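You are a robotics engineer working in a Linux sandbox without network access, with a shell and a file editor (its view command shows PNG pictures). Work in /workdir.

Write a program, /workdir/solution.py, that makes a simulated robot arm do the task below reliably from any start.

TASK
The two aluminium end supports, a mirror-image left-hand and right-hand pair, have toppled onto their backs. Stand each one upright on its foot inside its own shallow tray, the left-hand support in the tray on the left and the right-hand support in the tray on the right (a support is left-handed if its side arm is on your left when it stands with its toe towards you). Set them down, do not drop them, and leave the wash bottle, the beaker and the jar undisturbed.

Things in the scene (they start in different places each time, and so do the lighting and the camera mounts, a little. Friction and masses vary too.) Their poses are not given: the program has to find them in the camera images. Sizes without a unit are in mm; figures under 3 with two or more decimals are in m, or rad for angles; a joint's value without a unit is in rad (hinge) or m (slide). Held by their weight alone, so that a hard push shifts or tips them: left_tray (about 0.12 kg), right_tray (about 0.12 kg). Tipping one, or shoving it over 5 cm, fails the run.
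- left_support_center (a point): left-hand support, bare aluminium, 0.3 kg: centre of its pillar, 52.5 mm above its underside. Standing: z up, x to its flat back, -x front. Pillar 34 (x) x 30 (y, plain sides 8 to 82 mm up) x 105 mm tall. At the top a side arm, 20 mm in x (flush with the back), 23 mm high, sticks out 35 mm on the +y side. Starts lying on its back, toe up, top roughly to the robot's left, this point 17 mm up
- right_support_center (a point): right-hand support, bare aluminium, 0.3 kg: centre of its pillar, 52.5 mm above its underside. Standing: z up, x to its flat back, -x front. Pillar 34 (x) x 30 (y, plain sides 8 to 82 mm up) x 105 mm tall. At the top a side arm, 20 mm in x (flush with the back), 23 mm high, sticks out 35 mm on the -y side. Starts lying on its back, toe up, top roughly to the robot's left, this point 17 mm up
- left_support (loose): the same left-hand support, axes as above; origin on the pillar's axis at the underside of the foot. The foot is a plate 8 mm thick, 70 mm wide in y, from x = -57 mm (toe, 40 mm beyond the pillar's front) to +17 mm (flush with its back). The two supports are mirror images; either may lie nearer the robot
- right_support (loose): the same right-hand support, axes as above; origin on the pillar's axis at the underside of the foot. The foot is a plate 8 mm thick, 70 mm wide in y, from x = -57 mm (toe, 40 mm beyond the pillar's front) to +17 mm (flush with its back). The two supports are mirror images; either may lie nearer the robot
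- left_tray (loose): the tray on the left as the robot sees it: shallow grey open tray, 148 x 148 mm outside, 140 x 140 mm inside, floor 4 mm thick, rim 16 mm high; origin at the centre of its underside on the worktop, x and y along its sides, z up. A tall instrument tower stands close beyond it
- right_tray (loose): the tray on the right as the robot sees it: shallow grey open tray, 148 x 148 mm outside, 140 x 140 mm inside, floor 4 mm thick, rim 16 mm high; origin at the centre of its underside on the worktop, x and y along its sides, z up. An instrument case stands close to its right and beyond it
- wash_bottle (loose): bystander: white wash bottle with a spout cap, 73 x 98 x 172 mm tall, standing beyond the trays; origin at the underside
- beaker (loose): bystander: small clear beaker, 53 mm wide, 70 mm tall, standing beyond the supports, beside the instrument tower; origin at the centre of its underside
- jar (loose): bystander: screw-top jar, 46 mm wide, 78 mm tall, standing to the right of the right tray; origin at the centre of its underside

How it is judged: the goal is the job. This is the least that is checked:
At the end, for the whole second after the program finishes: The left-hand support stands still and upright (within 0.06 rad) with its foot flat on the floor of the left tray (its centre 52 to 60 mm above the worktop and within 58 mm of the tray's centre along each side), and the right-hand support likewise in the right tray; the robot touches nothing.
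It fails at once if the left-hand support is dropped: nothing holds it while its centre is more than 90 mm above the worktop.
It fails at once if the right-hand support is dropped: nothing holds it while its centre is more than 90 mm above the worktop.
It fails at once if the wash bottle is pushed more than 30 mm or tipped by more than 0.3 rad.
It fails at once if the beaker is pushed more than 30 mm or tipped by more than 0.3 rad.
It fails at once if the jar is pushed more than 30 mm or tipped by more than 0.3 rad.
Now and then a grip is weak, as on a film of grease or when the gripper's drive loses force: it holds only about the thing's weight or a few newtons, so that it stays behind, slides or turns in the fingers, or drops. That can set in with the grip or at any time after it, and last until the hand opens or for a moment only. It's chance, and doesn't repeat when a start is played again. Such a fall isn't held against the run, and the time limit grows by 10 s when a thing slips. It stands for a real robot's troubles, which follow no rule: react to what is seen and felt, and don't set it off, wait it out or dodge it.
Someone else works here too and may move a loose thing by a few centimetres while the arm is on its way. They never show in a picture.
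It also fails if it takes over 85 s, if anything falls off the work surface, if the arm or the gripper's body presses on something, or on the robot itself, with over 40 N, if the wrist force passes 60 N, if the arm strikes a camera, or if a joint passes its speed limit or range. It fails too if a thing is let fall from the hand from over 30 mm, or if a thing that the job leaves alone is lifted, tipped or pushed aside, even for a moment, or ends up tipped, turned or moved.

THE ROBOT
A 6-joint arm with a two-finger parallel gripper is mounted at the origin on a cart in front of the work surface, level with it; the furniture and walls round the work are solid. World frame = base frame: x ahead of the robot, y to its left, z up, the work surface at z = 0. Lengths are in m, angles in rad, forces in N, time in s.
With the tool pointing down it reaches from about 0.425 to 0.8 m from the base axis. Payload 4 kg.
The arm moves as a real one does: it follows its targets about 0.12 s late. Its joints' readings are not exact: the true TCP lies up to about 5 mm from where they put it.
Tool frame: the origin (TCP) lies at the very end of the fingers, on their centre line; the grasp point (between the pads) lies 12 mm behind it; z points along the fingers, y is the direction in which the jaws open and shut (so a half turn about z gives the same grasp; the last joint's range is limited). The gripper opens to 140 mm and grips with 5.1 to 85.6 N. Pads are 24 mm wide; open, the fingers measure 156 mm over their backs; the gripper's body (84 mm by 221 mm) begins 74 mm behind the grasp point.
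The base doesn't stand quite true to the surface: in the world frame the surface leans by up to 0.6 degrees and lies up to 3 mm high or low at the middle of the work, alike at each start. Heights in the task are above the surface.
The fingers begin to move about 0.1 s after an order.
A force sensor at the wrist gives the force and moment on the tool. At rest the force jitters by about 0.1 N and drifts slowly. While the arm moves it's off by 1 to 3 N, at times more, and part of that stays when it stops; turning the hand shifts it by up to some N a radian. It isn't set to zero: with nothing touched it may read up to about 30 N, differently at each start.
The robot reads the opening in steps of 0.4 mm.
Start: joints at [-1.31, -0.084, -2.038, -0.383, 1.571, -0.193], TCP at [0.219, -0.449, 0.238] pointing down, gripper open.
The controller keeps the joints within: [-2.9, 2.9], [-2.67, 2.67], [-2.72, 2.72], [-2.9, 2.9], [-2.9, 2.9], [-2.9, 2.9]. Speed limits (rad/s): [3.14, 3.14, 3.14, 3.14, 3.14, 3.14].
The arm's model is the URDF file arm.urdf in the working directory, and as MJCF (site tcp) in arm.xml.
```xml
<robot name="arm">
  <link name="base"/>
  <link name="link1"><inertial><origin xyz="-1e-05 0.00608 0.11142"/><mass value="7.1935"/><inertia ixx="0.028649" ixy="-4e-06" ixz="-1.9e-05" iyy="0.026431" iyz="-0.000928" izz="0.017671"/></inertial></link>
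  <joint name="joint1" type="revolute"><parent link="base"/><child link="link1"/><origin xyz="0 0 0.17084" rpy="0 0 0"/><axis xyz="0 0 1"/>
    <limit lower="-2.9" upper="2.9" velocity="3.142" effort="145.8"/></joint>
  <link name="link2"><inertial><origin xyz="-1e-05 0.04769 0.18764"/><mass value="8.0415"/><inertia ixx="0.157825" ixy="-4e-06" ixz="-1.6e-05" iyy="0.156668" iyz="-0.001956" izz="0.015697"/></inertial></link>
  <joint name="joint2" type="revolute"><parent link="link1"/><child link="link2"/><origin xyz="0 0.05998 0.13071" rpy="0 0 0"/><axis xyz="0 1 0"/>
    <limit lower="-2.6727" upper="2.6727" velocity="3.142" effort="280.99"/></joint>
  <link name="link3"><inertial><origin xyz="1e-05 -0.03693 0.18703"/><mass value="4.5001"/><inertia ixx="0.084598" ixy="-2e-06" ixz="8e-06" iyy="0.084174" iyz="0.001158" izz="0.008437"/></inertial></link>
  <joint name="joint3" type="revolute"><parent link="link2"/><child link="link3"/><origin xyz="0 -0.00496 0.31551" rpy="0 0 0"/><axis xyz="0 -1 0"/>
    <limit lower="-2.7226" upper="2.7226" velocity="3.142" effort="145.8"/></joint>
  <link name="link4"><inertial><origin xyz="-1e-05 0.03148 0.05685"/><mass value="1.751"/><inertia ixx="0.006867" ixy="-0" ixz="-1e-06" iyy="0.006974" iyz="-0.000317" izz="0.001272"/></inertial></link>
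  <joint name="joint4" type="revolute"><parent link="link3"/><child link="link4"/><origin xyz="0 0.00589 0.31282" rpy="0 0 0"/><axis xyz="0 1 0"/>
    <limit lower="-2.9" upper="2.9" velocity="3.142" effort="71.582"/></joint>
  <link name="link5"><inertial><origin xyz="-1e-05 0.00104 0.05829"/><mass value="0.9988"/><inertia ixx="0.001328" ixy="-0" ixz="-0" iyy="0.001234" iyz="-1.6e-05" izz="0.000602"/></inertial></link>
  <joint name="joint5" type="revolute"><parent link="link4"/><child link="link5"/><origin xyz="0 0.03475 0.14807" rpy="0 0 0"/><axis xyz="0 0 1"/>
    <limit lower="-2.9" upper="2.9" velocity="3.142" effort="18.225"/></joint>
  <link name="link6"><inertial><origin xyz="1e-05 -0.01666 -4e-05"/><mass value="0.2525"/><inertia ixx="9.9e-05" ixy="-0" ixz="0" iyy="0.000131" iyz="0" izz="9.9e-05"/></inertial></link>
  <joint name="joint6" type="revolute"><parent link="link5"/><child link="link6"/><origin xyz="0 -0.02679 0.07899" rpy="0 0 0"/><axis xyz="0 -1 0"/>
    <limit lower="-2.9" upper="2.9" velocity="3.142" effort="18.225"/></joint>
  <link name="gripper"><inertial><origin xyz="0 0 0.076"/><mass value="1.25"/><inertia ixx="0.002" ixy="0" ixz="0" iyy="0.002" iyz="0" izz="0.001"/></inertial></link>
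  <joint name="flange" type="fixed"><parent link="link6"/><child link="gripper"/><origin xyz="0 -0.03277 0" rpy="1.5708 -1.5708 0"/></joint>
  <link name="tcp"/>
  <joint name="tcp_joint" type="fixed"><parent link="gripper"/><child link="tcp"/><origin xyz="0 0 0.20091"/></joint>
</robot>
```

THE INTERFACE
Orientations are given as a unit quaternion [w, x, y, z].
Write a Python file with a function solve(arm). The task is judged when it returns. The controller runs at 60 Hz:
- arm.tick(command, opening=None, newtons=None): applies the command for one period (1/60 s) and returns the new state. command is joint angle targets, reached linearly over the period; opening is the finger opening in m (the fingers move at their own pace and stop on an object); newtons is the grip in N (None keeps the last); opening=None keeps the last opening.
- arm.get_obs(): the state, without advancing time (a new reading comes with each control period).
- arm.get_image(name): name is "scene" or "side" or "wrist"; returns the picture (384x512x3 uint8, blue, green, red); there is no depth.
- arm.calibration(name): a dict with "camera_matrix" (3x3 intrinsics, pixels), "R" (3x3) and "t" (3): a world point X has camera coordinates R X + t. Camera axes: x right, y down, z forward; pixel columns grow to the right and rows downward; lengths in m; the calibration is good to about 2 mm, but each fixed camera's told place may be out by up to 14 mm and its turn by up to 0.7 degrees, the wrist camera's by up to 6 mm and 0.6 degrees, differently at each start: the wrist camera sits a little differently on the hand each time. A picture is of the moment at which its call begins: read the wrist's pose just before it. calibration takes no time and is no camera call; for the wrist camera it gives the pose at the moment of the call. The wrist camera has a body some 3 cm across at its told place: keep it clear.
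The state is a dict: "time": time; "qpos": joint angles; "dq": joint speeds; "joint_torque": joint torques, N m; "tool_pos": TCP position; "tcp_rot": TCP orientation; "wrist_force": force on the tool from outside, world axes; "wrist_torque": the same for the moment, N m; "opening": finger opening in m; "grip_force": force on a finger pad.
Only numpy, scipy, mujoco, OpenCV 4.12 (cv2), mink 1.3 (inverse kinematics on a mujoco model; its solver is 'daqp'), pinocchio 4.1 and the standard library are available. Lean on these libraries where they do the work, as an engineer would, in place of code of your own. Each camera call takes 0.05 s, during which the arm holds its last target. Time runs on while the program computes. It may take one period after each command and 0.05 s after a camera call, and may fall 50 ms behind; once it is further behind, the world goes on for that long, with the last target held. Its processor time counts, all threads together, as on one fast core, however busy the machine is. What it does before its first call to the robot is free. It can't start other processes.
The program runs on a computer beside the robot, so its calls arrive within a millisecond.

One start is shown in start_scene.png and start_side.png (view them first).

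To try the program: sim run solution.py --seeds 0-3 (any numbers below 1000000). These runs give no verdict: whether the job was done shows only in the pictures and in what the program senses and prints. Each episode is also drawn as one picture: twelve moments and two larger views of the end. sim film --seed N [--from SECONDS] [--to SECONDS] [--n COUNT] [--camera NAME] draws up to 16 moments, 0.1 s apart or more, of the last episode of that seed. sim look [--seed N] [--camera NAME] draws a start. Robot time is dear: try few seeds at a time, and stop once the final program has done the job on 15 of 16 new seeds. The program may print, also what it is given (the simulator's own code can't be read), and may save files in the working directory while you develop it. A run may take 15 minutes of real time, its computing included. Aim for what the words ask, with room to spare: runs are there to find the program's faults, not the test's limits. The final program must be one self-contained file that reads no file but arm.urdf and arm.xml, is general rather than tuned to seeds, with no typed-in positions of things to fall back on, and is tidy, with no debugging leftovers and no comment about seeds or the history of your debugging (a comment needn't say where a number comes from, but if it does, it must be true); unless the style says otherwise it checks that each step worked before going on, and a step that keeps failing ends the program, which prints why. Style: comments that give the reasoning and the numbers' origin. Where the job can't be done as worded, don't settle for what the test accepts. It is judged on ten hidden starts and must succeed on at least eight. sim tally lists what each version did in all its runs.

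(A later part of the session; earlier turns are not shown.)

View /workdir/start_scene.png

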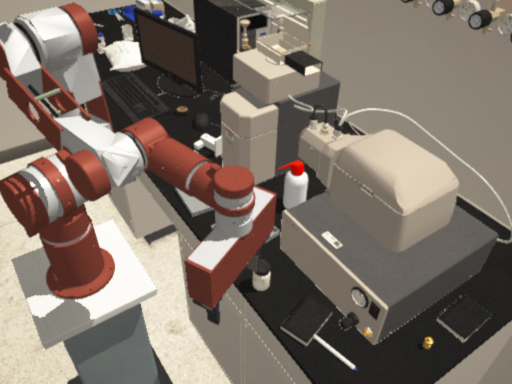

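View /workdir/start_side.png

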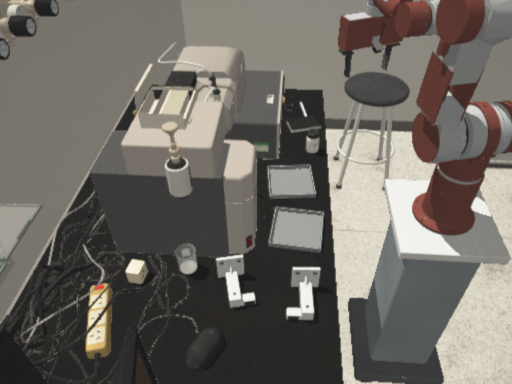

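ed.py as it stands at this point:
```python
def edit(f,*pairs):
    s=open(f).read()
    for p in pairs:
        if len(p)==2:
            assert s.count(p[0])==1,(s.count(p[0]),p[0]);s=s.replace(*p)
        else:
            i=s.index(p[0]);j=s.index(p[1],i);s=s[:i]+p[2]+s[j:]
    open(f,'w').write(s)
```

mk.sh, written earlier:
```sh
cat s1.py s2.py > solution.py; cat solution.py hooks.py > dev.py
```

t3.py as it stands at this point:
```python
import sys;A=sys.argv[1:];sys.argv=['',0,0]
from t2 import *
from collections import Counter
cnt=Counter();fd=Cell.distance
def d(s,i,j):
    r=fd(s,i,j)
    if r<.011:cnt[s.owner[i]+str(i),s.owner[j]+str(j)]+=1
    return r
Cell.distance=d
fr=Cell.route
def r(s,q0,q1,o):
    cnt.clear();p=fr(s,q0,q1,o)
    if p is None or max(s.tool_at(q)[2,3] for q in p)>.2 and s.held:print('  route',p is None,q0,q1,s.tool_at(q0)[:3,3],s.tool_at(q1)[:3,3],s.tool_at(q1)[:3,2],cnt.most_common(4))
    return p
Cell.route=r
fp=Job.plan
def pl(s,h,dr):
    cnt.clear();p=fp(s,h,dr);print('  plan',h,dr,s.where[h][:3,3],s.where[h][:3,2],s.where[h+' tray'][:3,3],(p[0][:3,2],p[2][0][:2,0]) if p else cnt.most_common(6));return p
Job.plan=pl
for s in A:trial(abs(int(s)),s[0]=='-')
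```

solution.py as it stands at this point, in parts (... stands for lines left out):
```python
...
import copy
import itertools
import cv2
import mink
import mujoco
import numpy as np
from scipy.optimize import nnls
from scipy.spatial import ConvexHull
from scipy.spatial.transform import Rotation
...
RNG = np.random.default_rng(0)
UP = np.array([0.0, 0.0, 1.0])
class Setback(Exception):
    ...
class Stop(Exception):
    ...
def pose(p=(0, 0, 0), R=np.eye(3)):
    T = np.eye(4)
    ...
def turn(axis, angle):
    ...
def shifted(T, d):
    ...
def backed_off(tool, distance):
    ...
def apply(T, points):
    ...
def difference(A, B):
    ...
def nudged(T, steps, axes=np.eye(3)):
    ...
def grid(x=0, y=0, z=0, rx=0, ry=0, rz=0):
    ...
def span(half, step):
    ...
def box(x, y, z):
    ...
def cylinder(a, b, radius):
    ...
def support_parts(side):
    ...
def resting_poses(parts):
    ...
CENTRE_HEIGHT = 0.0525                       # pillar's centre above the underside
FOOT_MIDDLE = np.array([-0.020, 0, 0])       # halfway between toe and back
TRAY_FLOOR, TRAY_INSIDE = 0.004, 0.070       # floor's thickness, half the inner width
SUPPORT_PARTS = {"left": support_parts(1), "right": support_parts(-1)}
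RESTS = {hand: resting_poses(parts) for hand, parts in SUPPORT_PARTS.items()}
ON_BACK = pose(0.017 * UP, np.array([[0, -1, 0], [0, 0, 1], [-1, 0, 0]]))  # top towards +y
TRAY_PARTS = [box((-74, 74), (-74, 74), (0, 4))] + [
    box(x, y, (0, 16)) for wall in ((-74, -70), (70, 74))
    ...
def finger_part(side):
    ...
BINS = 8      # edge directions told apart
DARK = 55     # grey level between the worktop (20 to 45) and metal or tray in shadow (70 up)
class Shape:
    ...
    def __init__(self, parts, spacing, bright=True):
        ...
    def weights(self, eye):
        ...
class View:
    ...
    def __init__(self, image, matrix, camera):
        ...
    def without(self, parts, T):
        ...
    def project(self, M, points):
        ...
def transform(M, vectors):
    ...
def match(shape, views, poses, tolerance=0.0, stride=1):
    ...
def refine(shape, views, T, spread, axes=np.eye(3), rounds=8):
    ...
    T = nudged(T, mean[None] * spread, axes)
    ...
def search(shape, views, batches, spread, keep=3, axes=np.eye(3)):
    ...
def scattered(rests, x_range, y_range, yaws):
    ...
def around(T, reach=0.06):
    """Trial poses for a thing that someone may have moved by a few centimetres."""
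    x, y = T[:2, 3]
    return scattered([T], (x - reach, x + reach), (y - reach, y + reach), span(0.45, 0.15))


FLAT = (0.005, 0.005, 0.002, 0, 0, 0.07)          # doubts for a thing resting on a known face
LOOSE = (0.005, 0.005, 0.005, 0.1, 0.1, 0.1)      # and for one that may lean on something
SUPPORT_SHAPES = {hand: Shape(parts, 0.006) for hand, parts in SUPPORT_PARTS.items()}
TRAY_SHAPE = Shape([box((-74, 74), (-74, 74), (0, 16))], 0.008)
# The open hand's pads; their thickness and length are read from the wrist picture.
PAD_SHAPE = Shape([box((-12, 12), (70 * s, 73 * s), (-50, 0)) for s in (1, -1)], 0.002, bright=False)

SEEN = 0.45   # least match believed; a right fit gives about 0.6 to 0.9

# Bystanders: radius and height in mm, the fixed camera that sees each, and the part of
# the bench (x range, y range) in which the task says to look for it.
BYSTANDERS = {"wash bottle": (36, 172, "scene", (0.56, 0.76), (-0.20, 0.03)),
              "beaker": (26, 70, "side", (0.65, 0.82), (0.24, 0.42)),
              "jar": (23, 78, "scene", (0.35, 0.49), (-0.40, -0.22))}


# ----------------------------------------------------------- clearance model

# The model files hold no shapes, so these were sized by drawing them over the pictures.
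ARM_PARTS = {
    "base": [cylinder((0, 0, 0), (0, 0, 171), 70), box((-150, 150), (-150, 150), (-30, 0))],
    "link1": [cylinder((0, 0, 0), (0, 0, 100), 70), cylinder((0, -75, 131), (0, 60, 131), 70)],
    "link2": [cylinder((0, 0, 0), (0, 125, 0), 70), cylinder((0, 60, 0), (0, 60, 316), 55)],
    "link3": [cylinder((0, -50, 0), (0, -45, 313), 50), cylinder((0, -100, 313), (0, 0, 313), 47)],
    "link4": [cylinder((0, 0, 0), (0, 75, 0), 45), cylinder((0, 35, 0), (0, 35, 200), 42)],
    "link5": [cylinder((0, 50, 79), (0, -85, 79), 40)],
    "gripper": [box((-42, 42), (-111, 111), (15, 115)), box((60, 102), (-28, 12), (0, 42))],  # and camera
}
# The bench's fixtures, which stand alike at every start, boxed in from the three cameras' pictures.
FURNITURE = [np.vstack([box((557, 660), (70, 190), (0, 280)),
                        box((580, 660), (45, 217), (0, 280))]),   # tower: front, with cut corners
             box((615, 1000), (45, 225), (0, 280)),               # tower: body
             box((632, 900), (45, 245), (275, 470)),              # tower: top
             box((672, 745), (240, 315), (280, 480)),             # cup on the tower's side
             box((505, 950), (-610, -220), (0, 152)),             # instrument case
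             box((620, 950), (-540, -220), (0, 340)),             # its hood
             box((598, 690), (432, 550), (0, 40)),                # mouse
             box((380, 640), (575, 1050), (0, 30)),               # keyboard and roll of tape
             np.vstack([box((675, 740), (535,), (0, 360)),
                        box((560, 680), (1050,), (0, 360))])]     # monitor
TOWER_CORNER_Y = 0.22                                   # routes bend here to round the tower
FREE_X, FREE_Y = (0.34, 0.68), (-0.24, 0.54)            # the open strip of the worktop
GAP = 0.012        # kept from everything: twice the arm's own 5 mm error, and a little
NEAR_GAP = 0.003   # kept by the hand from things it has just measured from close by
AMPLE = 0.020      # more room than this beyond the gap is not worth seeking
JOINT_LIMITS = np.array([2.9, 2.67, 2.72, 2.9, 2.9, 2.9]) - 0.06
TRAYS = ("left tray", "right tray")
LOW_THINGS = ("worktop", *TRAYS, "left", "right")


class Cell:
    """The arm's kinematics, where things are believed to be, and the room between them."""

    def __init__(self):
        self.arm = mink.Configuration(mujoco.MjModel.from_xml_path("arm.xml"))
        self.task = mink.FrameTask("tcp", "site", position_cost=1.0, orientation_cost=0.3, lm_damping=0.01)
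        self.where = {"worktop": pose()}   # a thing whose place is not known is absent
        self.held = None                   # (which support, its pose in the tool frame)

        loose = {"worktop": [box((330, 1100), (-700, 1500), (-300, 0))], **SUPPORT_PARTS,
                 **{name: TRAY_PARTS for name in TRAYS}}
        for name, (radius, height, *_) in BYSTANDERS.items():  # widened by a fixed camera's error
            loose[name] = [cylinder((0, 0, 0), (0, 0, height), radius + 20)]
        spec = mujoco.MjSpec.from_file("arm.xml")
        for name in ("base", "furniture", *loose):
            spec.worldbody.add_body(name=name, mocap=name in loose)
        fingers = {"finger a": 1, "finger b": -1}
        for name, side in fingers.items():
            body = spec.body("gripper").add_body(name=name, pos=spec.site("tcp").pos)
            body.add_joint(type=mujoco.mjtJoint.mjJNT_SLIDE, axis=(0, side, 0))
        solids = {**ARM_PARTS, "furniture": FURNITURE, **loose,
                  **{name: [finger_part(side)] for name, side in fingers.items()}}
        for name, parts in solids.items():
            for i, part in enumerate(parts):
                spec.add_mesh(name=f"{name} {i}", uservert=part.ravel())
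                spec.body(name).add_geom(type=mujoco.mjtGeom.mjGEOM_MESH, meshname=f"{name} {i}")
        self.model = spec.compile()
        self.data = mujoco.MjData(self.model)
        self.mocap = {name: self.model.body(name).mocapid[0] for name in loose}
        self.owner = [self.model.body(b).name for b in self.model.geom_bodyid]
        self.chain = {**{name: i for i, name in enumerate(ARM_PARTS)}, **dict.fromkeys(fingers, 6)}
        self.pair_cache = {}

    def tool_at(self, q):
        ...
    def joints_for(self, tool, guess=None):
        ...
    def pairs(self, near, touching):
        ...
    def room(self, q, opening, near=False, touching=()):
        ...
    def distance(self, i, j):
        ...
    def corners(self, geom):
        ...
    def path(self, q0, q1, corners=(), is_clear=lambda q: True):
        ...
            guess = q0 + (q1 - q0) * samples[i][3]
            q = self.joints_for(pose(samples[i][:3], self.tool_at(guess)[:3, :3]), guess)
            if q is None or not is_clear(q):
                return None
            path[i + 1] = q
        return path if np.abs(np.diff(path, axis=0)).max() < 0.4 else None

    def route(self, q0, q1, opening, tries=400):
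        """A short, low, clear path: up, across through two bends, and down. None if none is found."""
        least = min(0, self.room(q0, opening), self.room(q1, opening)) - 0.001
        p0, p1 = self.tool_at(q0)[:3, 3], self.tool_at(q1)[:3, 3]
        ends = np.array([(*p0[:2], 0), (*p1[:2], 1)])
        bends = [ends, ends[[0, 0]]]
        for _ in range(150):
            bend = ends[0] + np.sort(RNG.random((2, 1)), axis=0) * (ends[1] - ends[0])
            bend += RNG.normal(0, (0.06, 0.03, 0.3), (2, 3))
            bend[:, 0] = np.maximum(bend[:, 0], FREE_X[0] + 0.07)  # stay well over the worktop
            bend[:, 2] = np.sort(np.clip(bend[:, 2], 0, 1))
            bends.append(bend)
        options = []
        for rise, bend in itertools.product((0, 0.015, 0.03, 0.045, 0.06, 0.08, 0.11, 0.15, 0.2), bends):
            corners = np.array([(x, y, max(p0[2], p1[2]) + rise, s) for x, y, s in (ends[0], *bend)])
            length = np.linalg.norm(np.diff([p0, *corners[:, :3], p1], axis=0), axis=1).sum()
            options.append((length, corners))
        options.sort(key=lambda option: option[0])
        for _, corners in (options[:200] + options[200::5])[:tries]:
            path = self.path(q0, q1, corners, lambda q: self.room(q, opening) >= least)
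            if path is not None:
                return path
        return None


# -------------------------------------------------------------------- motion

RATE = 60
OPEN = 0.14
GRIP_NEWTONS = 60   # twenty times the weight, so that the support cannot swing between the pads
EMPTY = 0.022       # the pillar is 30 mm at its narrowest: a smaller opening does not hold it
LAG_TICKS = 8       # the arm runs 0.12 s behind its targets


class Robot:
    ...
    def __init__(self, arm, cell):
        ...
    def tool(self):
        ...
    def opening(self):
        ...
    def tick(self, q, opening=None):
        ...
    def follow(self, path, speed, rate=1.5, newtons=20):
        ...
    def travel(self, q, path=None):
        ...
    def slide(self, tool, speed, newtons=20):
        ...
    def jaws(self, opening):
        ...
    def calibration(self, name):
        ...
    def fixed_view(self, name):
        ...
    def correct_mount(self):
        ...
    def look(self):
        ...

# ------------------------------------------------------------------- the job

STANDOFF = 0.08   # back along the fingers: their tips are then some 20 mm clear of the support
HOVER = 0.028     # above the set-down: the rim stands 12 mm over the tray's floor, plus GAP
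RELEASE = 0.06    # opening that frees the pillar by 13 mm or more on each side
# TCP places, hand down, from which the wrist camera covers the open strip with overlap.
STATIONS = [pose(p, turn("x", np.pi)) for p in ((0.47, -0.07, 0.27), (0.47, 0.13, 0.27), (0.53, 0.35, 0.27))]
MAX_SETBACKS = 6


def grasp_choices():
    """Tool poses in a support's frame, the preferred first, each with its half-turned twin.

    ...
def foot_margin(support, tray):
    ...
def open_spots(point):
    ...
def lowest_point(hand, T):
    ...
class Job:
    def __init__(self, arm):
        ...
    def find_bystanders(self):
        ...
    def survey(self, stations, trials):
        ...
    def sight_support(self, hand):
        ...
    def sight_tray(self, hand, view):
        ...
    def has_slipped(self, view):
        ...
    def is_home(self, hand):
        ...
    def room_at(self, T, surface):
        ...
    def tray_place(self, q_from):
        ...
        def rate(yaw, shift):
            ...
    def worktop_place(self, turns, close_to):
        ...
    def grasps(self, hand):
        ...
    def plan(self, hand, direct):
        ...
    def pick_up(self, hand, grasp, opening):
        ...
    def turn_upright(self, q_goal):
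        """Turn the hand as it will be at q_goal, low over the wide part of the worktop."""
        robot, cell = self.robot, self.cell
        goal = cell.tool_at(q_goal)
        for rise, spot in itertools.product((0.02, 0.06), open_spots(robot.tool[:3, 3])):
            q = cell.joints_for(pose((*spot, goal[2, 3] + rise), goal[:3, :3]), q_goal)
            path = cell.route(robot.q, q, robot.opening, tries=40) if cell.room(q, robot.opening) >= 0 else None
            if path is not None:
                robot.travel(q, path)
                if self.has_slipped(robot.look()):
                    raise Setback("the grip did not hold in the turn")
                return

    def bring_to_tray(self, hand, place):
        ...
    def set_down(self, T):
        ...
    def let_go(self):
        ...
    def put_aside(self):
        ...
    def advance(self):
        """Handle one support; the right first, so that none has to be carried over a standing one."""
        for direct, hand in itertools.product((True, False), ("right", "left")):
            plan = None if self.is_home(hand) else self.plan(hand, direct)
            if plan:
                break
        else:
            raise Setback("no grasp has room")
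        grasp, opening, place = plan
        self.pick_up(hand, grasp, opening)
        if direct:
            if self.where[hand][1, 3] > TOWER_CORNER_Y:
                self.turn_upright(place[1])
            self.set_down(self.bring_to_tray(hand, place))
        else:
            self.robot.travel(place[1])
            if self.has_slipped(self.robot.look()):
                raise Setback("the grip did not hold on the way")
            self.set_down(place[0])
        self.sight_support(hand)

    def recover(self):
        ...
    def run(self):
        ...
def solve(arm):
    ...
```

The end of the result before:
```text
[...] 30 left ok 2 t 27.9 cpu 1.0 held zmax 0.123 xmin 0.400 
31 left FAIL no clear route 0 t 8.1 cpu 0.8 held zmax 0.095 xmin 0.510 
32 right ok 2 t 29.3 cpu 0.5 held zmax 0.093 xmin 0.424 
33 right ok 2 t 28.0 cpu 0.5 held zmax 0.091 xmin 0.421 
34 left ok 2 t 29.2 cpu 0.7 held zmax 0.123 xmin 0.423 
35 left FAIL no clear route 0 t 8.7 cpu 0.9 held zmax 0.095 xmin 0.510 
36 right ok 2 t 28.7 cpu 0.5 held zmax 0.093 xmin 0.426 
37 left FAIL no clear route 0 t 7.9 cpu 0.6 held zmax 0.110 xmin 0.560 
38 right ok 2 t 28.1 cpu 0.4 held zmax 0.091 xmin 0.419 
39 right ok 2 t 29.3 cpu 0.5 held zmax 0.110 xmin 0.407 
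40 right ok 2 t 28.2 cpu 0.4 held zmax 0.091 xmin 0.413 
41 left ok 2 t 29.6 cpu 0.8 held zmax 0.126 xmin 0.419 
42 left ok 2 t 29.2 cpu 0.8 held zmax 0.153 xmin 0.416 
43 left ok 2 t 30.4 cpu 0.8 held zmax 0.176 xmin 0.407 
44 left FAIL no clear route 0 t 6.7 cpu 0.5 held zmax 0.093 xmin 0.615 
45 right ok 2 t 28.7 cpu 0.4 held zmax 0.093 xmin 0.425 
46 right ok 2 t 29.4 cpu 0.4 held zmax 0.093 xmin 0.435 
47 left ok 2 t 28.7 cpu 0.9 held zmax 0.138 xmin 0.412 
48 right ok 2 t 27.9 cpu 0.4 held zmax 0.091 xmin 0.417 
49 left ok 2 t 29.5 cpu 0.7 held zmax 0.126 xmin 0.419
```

```bash
cd /workdir; python3 - <<'E'
from ed import edit
edit('s2.py',
('    def route(self','\n\n# -------------------------------------------------------------------- motion','''    def route(self, q0, q1, opening, rises=(0, 0.015, 0.03, 0.045, 0.06, 0.08, 0.11, 0.15, 0.2)):
        """The lowest clear path, straight or along a lane in front of the tower; None if there is none."""
        least = min(0, self.room(q0, opening), self.room(q1, opening)) - 0.001
        (x0, y0, z0), (x1, y1, z1) = self.tool_at(q0)[:3, 3], self.tool_at(q1)[:3, 3]
        lanes = [[]]
        if min(y0, y1) < TOWER_END_Y:
            # The hand may make its turn in the lane, before it or after it.
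            for turned, beyond, x in itertools.product(((0, 1), (1, 1), (0, 0)), (0.01, 0.07, 0.13), (0.46, 0.43, 0.41)):
                lanes.append([(x, np.clip(y, 0, TOWER_END_Y + beyond), s) for y, s in zip((y0, y1), turned)])
        for rise, lane, overhead in itertools.product(rises, lanes, ([], [(x1, y1, 1)])):
            corners = [(x, y, max(z0, z1) + rise, s) for x, y, s in [(x0, y0, 0), *lane, *overhead]]
            path = self.path(q0, q1, corners, lambda q: self.room(q, opening) >= least)
            if path is not None:
                return path
        return None
'''),
("TOWER_CORNER_Y = 0.22                                   # routes bend here to round the tower","TOWER_END_Y = 0.22                                      # to the left of this the worktop widens"),
("> TOWER_CORNER_Y","> TOWER_END_Y"),
("            path = cell.route(robot.q, q, robot.opening, tries=40) if cell.room(q, robot.opening) >= 0 else None\n",
"""            if cell.room(q, robot.opening) < AMPLE / 4:
                continue
            path = cell.route(robot.q, q, robot.opening, rises=(0, 0.015, 0.03))
"""))
E
sh mk.sh; export OPENBLAS_NUM_THREADS=1; python3 t2.py 0 40 > o1 & python3 t2.py 40 80 > o2 &  python3 t2.py 0 60 w | grep -c 'route'; wait; cat o1 o2 | awk '/FAIL/ || $11>0.125 || $8>1'
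```

```text
2
2 left ok 2 t 28.9 cpu 0.9 held zmax 0.136 xmin 0.398 
4 left FAIL no clear route 0 t 0.0 cpu 0.1 held zmax 0.000 xmin 1.000 
11 left ok 2 t 30.9 cpu 1.0 held zmax 0.138 xmin 0.402 
12 left ok 2 t 30.3 cpu 0.9 held zmax 0.138 xmin 0.403 
14 left ok 2 t 28.2 cpu 0.7 held zmax 0.136 xmin 0.431 
15 left FAIL no clear route 0 t 7.7 cpu 2.1 held zmax 0.093 xmin 0.560 
17 left ok 2 t 29.2 cpu 0.9 held zmax 0.138 xmin 0.419 
18 left FAIL no clear route 0 t 6.6 cpu 1.9 held zmax 0.093 xmin 0.560 
21 left ok 2 t 27.8 cpu 0.9 held zmax 0.138 xmin 0.401 
22 left ok 2 t 28.5 cpu 0.7 held zmax 0.136 xmin 0.431 
26 left ok 2 t 27.9 cpu 0.8 held zmax 0.138 xmin 0.399 
28 left FAIL no clear route 0 t 8.0 cpu 2.1 held zmax 0.093 xmin 0.560 
30 left ok 2 t 28.2 cpu 0.9 held zmax 0.138 xmin 0.400 
31 left FAIL no clear route 0 t 8.1 cpu 1.8 held zmax 0.095 xmin 0.510 
34 left ok 2 t 29.2 cpu 0.9 held zmax 0.138 xmin 0.423 
35 left ok 2 t 30.8 cpu 1.1 held zmax 0.106 xmin 0.430 
37 left FAIL no clear route 0 t 0.0 cpu 0.1 held zmax 0.000 xmin 1.000 
41 left ok 2 t 30.2 cpu 0.9 held zmax 0.141 xmin 0.425 
42 left ok 2 t 29.5 cpu 1.0 held zmax 0.138 xmin 0.431 
43 left ok 2 t 30.5 cpu 0.9 held zmax 0.141 xmin 0.407 
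44 left ok 2 t 28.5 cpu 0.9 held zmax 0.138 xmin 0.412 
47 left ok 2 t 29.5 cpu 0.9 held zmax 0.138 xmin 0.421 
49 left FAIL no clear route 0 t 0.0 cpu 0.1 held zmax 0.000 xmin 1.000 
50 left ok 2 t 29.2 cpu 0.9 held zmax 0.138 xmin 0.419 
52 left FAIL no clear route 0 t 0.0 cpu 0.1 held zmax 0.000 xmin 1.000 
53 left ok 2 t 30.0 cpu 0.8 held zmax 0.138 xmin 0.421 
56 left ok 2 t 29.9 cpu 0.9 held zmax 0.138 xmin 0.409 
57 left ok 2 t 27.4 cpu 0.9 held zmax 0.138 xmin 0.429 
58 left ok 2 t 28.1 cpu 0.7 held zmax 0.138 xmin 0.405 
59 left ok 2 t 30.8 cpu 0.7 held zmax 0.136 xmin 0.426 
60 left ok 2 t 29.1 cpu 0.9 held zmax 0.136 xmin 0.441 
64 left ok 2 t 29.4 cpu 0.8 held zmax 0.138 xmin 0.420 
67 left ok 2 t 30.0 cpu 1.0 held zmax 0.136 xmin 0.416 
68 left ok 2 t 27.8 cpu 0.8 held zmax 0.138 xmin 0.417 
69 left ok 2 t 27.9 cpu 0.9 held zmax 0.138 xmin 0.418 
70 left ok 2 t 28.4 cpu 0.9 held zmax 0.136 xmin 0.391 
71 left ok 2 t 29.2 cpu 0.9 held zmax 0.138 xmin 0.399 
72 left ok 2 t 30.9 cpu 0.9 held zmax 0.138 xmin 0.401 
73 left ok 2 t 28.1 cpu 0.6 held zmax 0.136 xmin 0.405 
74 left ok 2 t 29.6 cpu 0.9 held zmax 0.138 xmin 0.431 
75 left FAIL no clear route 0 t 7.5 cpu 1.7 held zmax 0.095 xmin 0.510 
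76 left ok 2 t 28.3 cpu 0.9 held zmax 0.136 xmin 0.441
```

```bash
cd /workdir; export OPENBLAS_NUM_THREADS=1;sed -i 's/cnt.most_common(4)/cnt.most_common(9)/' t3.py; python3 t3.py 4 37 15 18 31
```

```text
  plan right True [0.604 0.333 0.017] [-0.242  0.97   0.   ] [ 0.416 -0.115  0.   ] (array([ 0.94 ,  0.   , -0.342]), array([-0., -1.]))
  route True [ 0.432  0.31  -1.491 -0.231  1.571  0.432] [ 0.515  0.802 -1.325 -0.459  1.235 -1.284] [0.53 0.35 0.27] [0.6   0.351 0.089] [ 0.083 -0.332 -0.94 ] [(('gripper9', 'furniture18'), 16)]
4 left FAIL no clear route 0 t 0.0 cpu 0.1 held zmax 0.000 xmin 1.000 
  plan right True [0.601 0.353 0.017] [-0.096  0.995  0.   ] [ 0.459 -0.129  0.   ] (array([ 0.94 ,  0.   , -0.342]), array([ 0.174, -0.985]))
  route True [ 0.432  0.31  -1.491 -0.231  1.571  0.432] [ 0.533  0.856 -1.179 -0.311  1.256 -1.109] [0.53 0.35 0.27] [0.599 0.371 0.089] [ 0.033 -0.34  -0.94 ] [(('gripper9', 'furniture18'), 16)]
37 left FAIL no clear route 0 t 0.0 cpu 0.1 held zmax 0.000 xmin 1.000 
  plan right True [0.597 0.366 0.017] [-0.337  0.941  0.   ] [ 0.413 -0.116  0.   ] (array([ 0.819,  0.   , -0.574]), array([-0., -1.]))
Traceback (most recent call last):
  File "/workdir/t3.py", line 20, in <module>
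    for s in A:trial(abs(int(s)),s[0]=='-')
               ~~~~~^^^^^^^^^^^^^^^^^^^^^^^
  File "/workdir/t2.py", line 31, in trial
    while not all(map(j.is_home,hs)) and n<5:j.advance();n+=1
                                             ~~~~~~~~~^^
  File "/workdir/solution.py", line 934, in advance
    self.turn_upright(place[1])
    ~~~~~~~~~~~~~~~~~^^^^^^^^^^
  File "/workdir/solution.py", line 863, in turn_upright
    path = cell.route(robot.q, q, robot.opening, rises=(0, 0.015, 0.03))
TypeError: r() got an unexpected keyword argument 'rises'
```

```bash
cd /workdir; export OPENBLAS_NUM_THREADS=1;sed -i 's/def r(s,q0,q1,o)/def r(s,q0,q1,o,**k)/; s/fr(s,q0,q1,o)/fr(s,q0,q1,o,**k)/; s/if p else cnt.most_common(6))/if p else 0,cnt.most_common(12))/' t3.py; python3 t3.py 4 15 18 31; wc -l s1.py s2.py solution.py; grep -c 'def route' s2.py
```

```text
  plan right True [0.604 0.333 0.017] [-0.242  0.97   0.   ] [ 0.416 -0.115  0.   ] (array([ 0.94 ,  0.   , -0.342]), array([-0., -1.])) [(('finger a11', 'worktop24'), 14), (('finger b12', 'worktop24'), 14), (('gripper9', 'furniture21'), 8), (('gripper9', 'jar43'), 6), (('gripper9', 'furniture23'), 4), (('link58', 'jar43'), 3), (('link58', 'furniture15'), 3), (('finger b12', 'right30'), 2), (('finger a11', 'right30'), 2), (('gripper9', 'furniture19'), 2), (('link47', 'furniture15'), 2), (('link58', 'furniture16'), 2)]
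  route True [ 0.432  0.31  -1.491 -0.231  1.571  0.432] [ 0.515  0.802 -1.325 -0.459  1.235 -1.284] [0.53 0.35 0.27] [0.6   0.351 0.089] [ 0.083 -0.332 -0.94 ] [(('gripper9', 'furniture18'), 16)]
4 left FAIL no clear route 0 t 0.0 cpu 0.1 held zmax 0.000 xmin 1.000 
  plan right True [0.597 0.366 0.017] [-0.337  0.941  0.   ] [ 0.413 -0.116  0.   ] (array([ 0.819,  0.   , -0.574]), array([-0., -1.])) [(('finger a11', 'worktop24'), 6), (('finger b12', 'worktop24'), 6), (('link58', 'furniture15'), 5), (('gripper9', 'furniture21'), 4), (('gripper9', 'furniture19'), 4), (('gripper9', 'jar43'), 3), (('gripper9', 'wash bottle41'), 3), (('link58', 'wash bottle41'), 2), (('gripper9', 'furniture15'), 2), (('link34', 'link10'), 1), (('link34', 'base13'), 1), (('link35', 'link10'), 1)]
  route True [ 0.658  1.235 -0.381  0.672  0.865  2.503] [-0.05   0.829 -2.474 -1.804  0.613  1.484] [0.56  0.34  0.093] [ 0.413 -0.138  0.073] [-0.    -0.819 -0.574] [(('right29', 'left26'), 127), (('gripper9', 'furniture15'), 126), (('right28', 'left26'), 50), (('finger b12', 'left26'), 9), (('finger a11', 'left26'), 6), (('gripper9', 'furniture16'), 3), (('right29', 'furniture15'), 3), (('gripper9', 'furniture17'), 1)]
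15 left FAIL no clear route 0 t 7.7 cpu 1.9 held zmax 0.093 xmin 0.560 
  plan right True [0.569 0.356 0.017] [-0.586  0.81   0.   ] [ 0.416 -0.097  0.   ] (array([ 0.819,  0.   , -0.574]), array([-0., -1.])) [(('gripper9', 'furniture19'), 10), (('gripper9', 'wash bottle41'), 9), (('finger a11', 'worktop24'), 6), (('finger b12', 'worktop24'), 6), (('gripper9', 'jar43'), 5), (('link58', 'furniture19'), 5), (('link58', 'wash bottle41'), 5), (('gripper10', 'wash bottle41'), 5), (('link58', 'furniture15'), 5), (('gripper9', 'furniture21'), 4), (('gripper10', 'jar43'), 4), (('gripper10', 'furniture19'), 4)]
  route True [ 0.658  1.235 -0.381  0.672  0.865 -0.639] [-0.002  0.746 -2.477 -1.655  0.611 -1.573] [0.56  0.34  0.093] [ 0.416 -0.118  0.073] [-0.    -0.819 -0.574] [(('gripper9', 'furniture15'), 126), (('right29', 'left26'), 122), (('right28', 'left26'), 51), (('finger b12', 'left26'), 9), (('finger a11', 'left26'), 7), (('gripper9', 'furniture16'), 3), (('right29', 'furniture15'), 1), (('gripper9', 'furniture17'), 1)]
18 left FAIL no clear route 0 t 6.6 cpu 1.9 held zmax 0.093 xmin 0.560 
  plan right True [0.585 0.379 0.017] [-0.448  0.894  0.   ] [ 0.443 -0.111  0.   ] (array([ 0.94 ,  0.   , -0.342]), array([ 0.174, -0.985])) [(('finger a11', 'worktop24'), 14), (('finger b12', 'worktop24'), 14), (('gripper9', 'furniture21'), 8), (('gripper9', 'jar43'), 7), (('finger b12', 'furniture21'), 5), (('finger a11', 'furniture21'), 5), (('gripper9', 'furniture19'), 5), (('link58', 'jar43'), 4), (('link58', 'furniture15'), 4), (('gripper9', 'wash bottle41'), 4), (('link47', 'furniture15'), 3), (('link58', 'furniture16'), 3)]
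  route True [ 0.765  1.287 -0.333  0.942  0.675  2.669] [ 0.028  1.344 -2.159 -2.314  0.377  1.163] [0.51  0.34  0.095] [ 0.447 -0.134  0.075] [ 0.163 -0.925 -0.342] [(('right29', 'left26'), 125), (('gripper9', 'furniture15'), 124), (('right28', 'left26'), 40), (('finger a11', 'left26'), 8), (('finger b12', 'left26'), 3), (('gripper9', 'link47'), 1)]
31 left FAIL no clear route 0 t 8.1 cpu 2.0 held zmax 0.095 xmin 0.510 
  312 s1.py
  668 s2.py
  980 solution.py
 1960 total
1
```

```bash
cd /workdir; python3 - <<'E'
from ed import edit
edit('s2.py',
("             box((598, 690), (432, 550), (0, 40)),                # mouse\n",""),
("TOWER_END_Y = 0.22 ","MOUSE = [np.vstack([box((598, 690), (432, 550), (0, 15)), box((613, 675), (452, 530), (40,))])]\nTOWER_END_Y = 0.22 "),
('LOW_THINGS = ("worktop", ','LOW_THINGS = ("worktop", "mouse", '),
('("base", "furniture", *loose)','("base", "furniture", "mouse", *loose)'),
('"furniture": FURNITURE, ','"furniture": FURNITURE, "mouse": MOUSE, '),
('''        for rise, lane, overhead in itertools.product(rises, lanes, ([], [(x1, y1, 1)])):
            corners = [(x, y, max(z0, z1) + rise, s) for''','''        heights = [max(z0, z1) + rise for rise in rises]
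        if abs(z0 - z1) > 0.1:
            heights.insert(1, (z0 + z1) / 2)  # under the tower's overhangs
        for z, lane, overhead in itertools.product(heights, lanes, ([], [(x1, y1, 1)])):
            corners = [(x, y, z, s) for'''),
("            if cell.room(q, robot.opening) < AMPLE / 4:\n","            if cell.room(q, robot.opening) < AMPLE / 4 or q[2] > -0.8:  # a straight elbow cannot rise on\n"),
("(0.53, 0.35, 0.27)","(0.53, 0.36, 0.25)"))
E
sh mk.sh; export OPENBLAS_NUM_THREADS=1; python3 t2.py 0 40 > o1 & python3 t2.py 40 80 > o2 &  python3 t2.py 80 120 >o3; wait; cat o1 o2 o3| awk '/FAIL/ || $11>0.145 || $8>1.5'; unset OPENBLAS_NUM_THREADS; sim run dev.py --seeds 0-1
```

```text
49 left FAIL no clear route 0 t 0.0 cpu 0.1 held zmax 0.000 xmin 1.000 
87 left FAIL no grasp has room 1 t 12.8 cpu 0.2 held zmax 0.091 xmin 0.417 
106 left ok 2 t 28.6 cpu 1.3 held zmax 0.241 xmin 0.399 
seed 0: ran (12.02 s, 0.99 s of it while the program computed)
  peaks (forces smoothed over 0.04 s; joint_speed as a share of its limit): {'wrist_N': 5.05, 'joint_speed': 0.64}
  printed:
    0.0 correct_mount (0.6, array([ 0.0848, -0.0084, -0.1777]), None)
    0.0 find_bystanders (0.85, [array([ 0.6437, -0.1077]), array([0.7185, 0.2813]), array([ 0.3942, -0.2954])])
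    4.4 survey [0.68, 0.67, 0.81, 0.78, 0.76, 0.78, 0.77, 0.77]0.81
          left [430. 296.  12.] up[-1.   -0.    0.01] yaw-266
          right [590. 338.  15.] up[-1.    0.02  0.01] yaw-242
          left tray [463.  91.  -3.] up[0. 0. 1.] yaw5
          right tray [ 426. -118.   -1.] up[0. 0. 1.] yaw5 margins [-94, -343]
    4.4 plan (('right', True), (array([ 0.7071,  0.    , -0.7071]), 0.09, '[ 430. -138.   55.] up[0. 0. 1.] yaw-80', array([-0.133 ,  0.9291, -2.4761, -2.1283,  0.8313,  1.1487])))
    7.3 sight_support ('right', 0.67, 6, '[593. 335.  17.] up[-1. -0.  0.] yaw-242')
    9.2 sight_support ('right', 0.46, 3, '[593. 334.  15.] up[-1. -0.  0.] yaw-242')
    The right-hand support moved 47 mm and 0.93 rad in the fingers.
    10.6 has_slipped (0.61, True, 60, 0.029652)
    Setback at 10.6 s: the grip did not hold on lifting.
    Giving up: there is nowhere to set the support down.
    d/r_44601.pkl
seed 1: ran (39.84 s, 1.24 s of it while the program computed)
  peaks (forces smoothed over 0.04 s; joint_speed as a share of its limit): {'wrist_N': 6.45, 'joint_speed': 0.64}
  printed:
    0.0 correct_mount (0.68, array([ 0.0846, -0.0026, -0.1781]), None)
    0.0 find_bystanders (0.9, [array([ 0.6474, -0.1122]), array([0.7267, 0.2571]), array([ 0.4126, -0.3217])])
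    4.4 survey [0.69, 0.81, 0.79, 0.87, 0.78, 0.79, 0.79, 0.78]0.87
          left [568. 296.  13.] up[-1.   -0.   -0.01] yaw-234
          right [414. 343.  12.] up[-1.    0.01 -0.  ] yaw-253
          left tray [426.  86.  -4.] up[0. 0. 1.] yaw-2
          right tray [ 456. -136.   -2.] up[0. 0. 1.] yaw-5 margins [-131, -376]
    4.4 plan (('right', True), (array([ 0.7071,  0.    , -0.7071]), 0.09, '[ 463. -155.   54.] up[0. 0. 1.] yaw-70', array([-0.1978,  1.0917, -2.3498, -2.3502,  0.9223,  0.86  ])))
    7.0 sight_support ('right', 0.65, 4, '[417. 340.  11.] up[-1. -0.  0.] yaw-253')
    9.0 sight_support ('right', 0.64, 1, '[417. 340.  12.] up[-1. -0.  0.] yaw-253')
    10.3 has_slipped (0.59, False, 60, 0.029652)
    13.2 has_slipped (0.62, False, 60, 0.029652)
    15.9 has_slipped (0.61, False, 60, 0.029652)
    15.9 sight_tray (0.94, 2)
    18.8 slide ('touch, short by mm', array([ 0.5, -0.7,  8. ]))
    20.2 sight_support ('right', 0.73, 4, '[ 463. -155.   51.] up[0. 0. 1.] yaw-71')
    20.2 plan (('left', True), (array([ 0.7071,  0.    , -0.7071]), 0.09, '[436.  69.  53.] up[0. 0. 1.] yaw-60', array([ 0.3512,  0.7969, -2.4969, -1.8929,  0.8001, -1.8122])))
    22.3 sight_support ('left', 0.74, 3, '[569. 296.  15.] up[-1.  0.  0.] yaw-235')
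    24.2 sight_support ('left', 0.83, 1, '[569. 295.  14.] up[-1.  0.  0.] yaw-235')
    25.6 has_slipped (0.82, False, 60, 0.029652)
    28.3 has_slipped (0.73, False, 60, 0.029652)
    30.4 has_slipped (0.7, False, 60, 0.029652)
    30.4 sight_tray (0.86, 2)
    32.9 slide ('touch, short by mm', array([ 1. , -0.4, 11.8]))
    34.3 sight_support ('left', 0.65, 2, '[437.  69.  54.] up[0. 0. 1.] yaw-60')
    38.1 survey [0.64, 0.65, 0.8, 0.86, 0.86, 0.8, 0.3, 0.67]0.86
          left [434.  70.  50.] up[ 0.   -0.01  1.  ] yaw-60
          right [ 461. -153.   52.] up[0.02 0.   1.  ] yaw-70
          left tray [426.  86.  -4.] up[0. 0. 1.] yaw-2
          right tray [ 456. -136.   -2.] up[0. 0. 1.] yaw-5 margins [19, 20]
    Both supports were seen standing in their trays.
    d/r_12123.pkl
seed 0 drawn, picture: /workdir/pics/film_7_0.png
seed 1 drawn, picture: /workdir/pics/film_7_1.png
2 run
```

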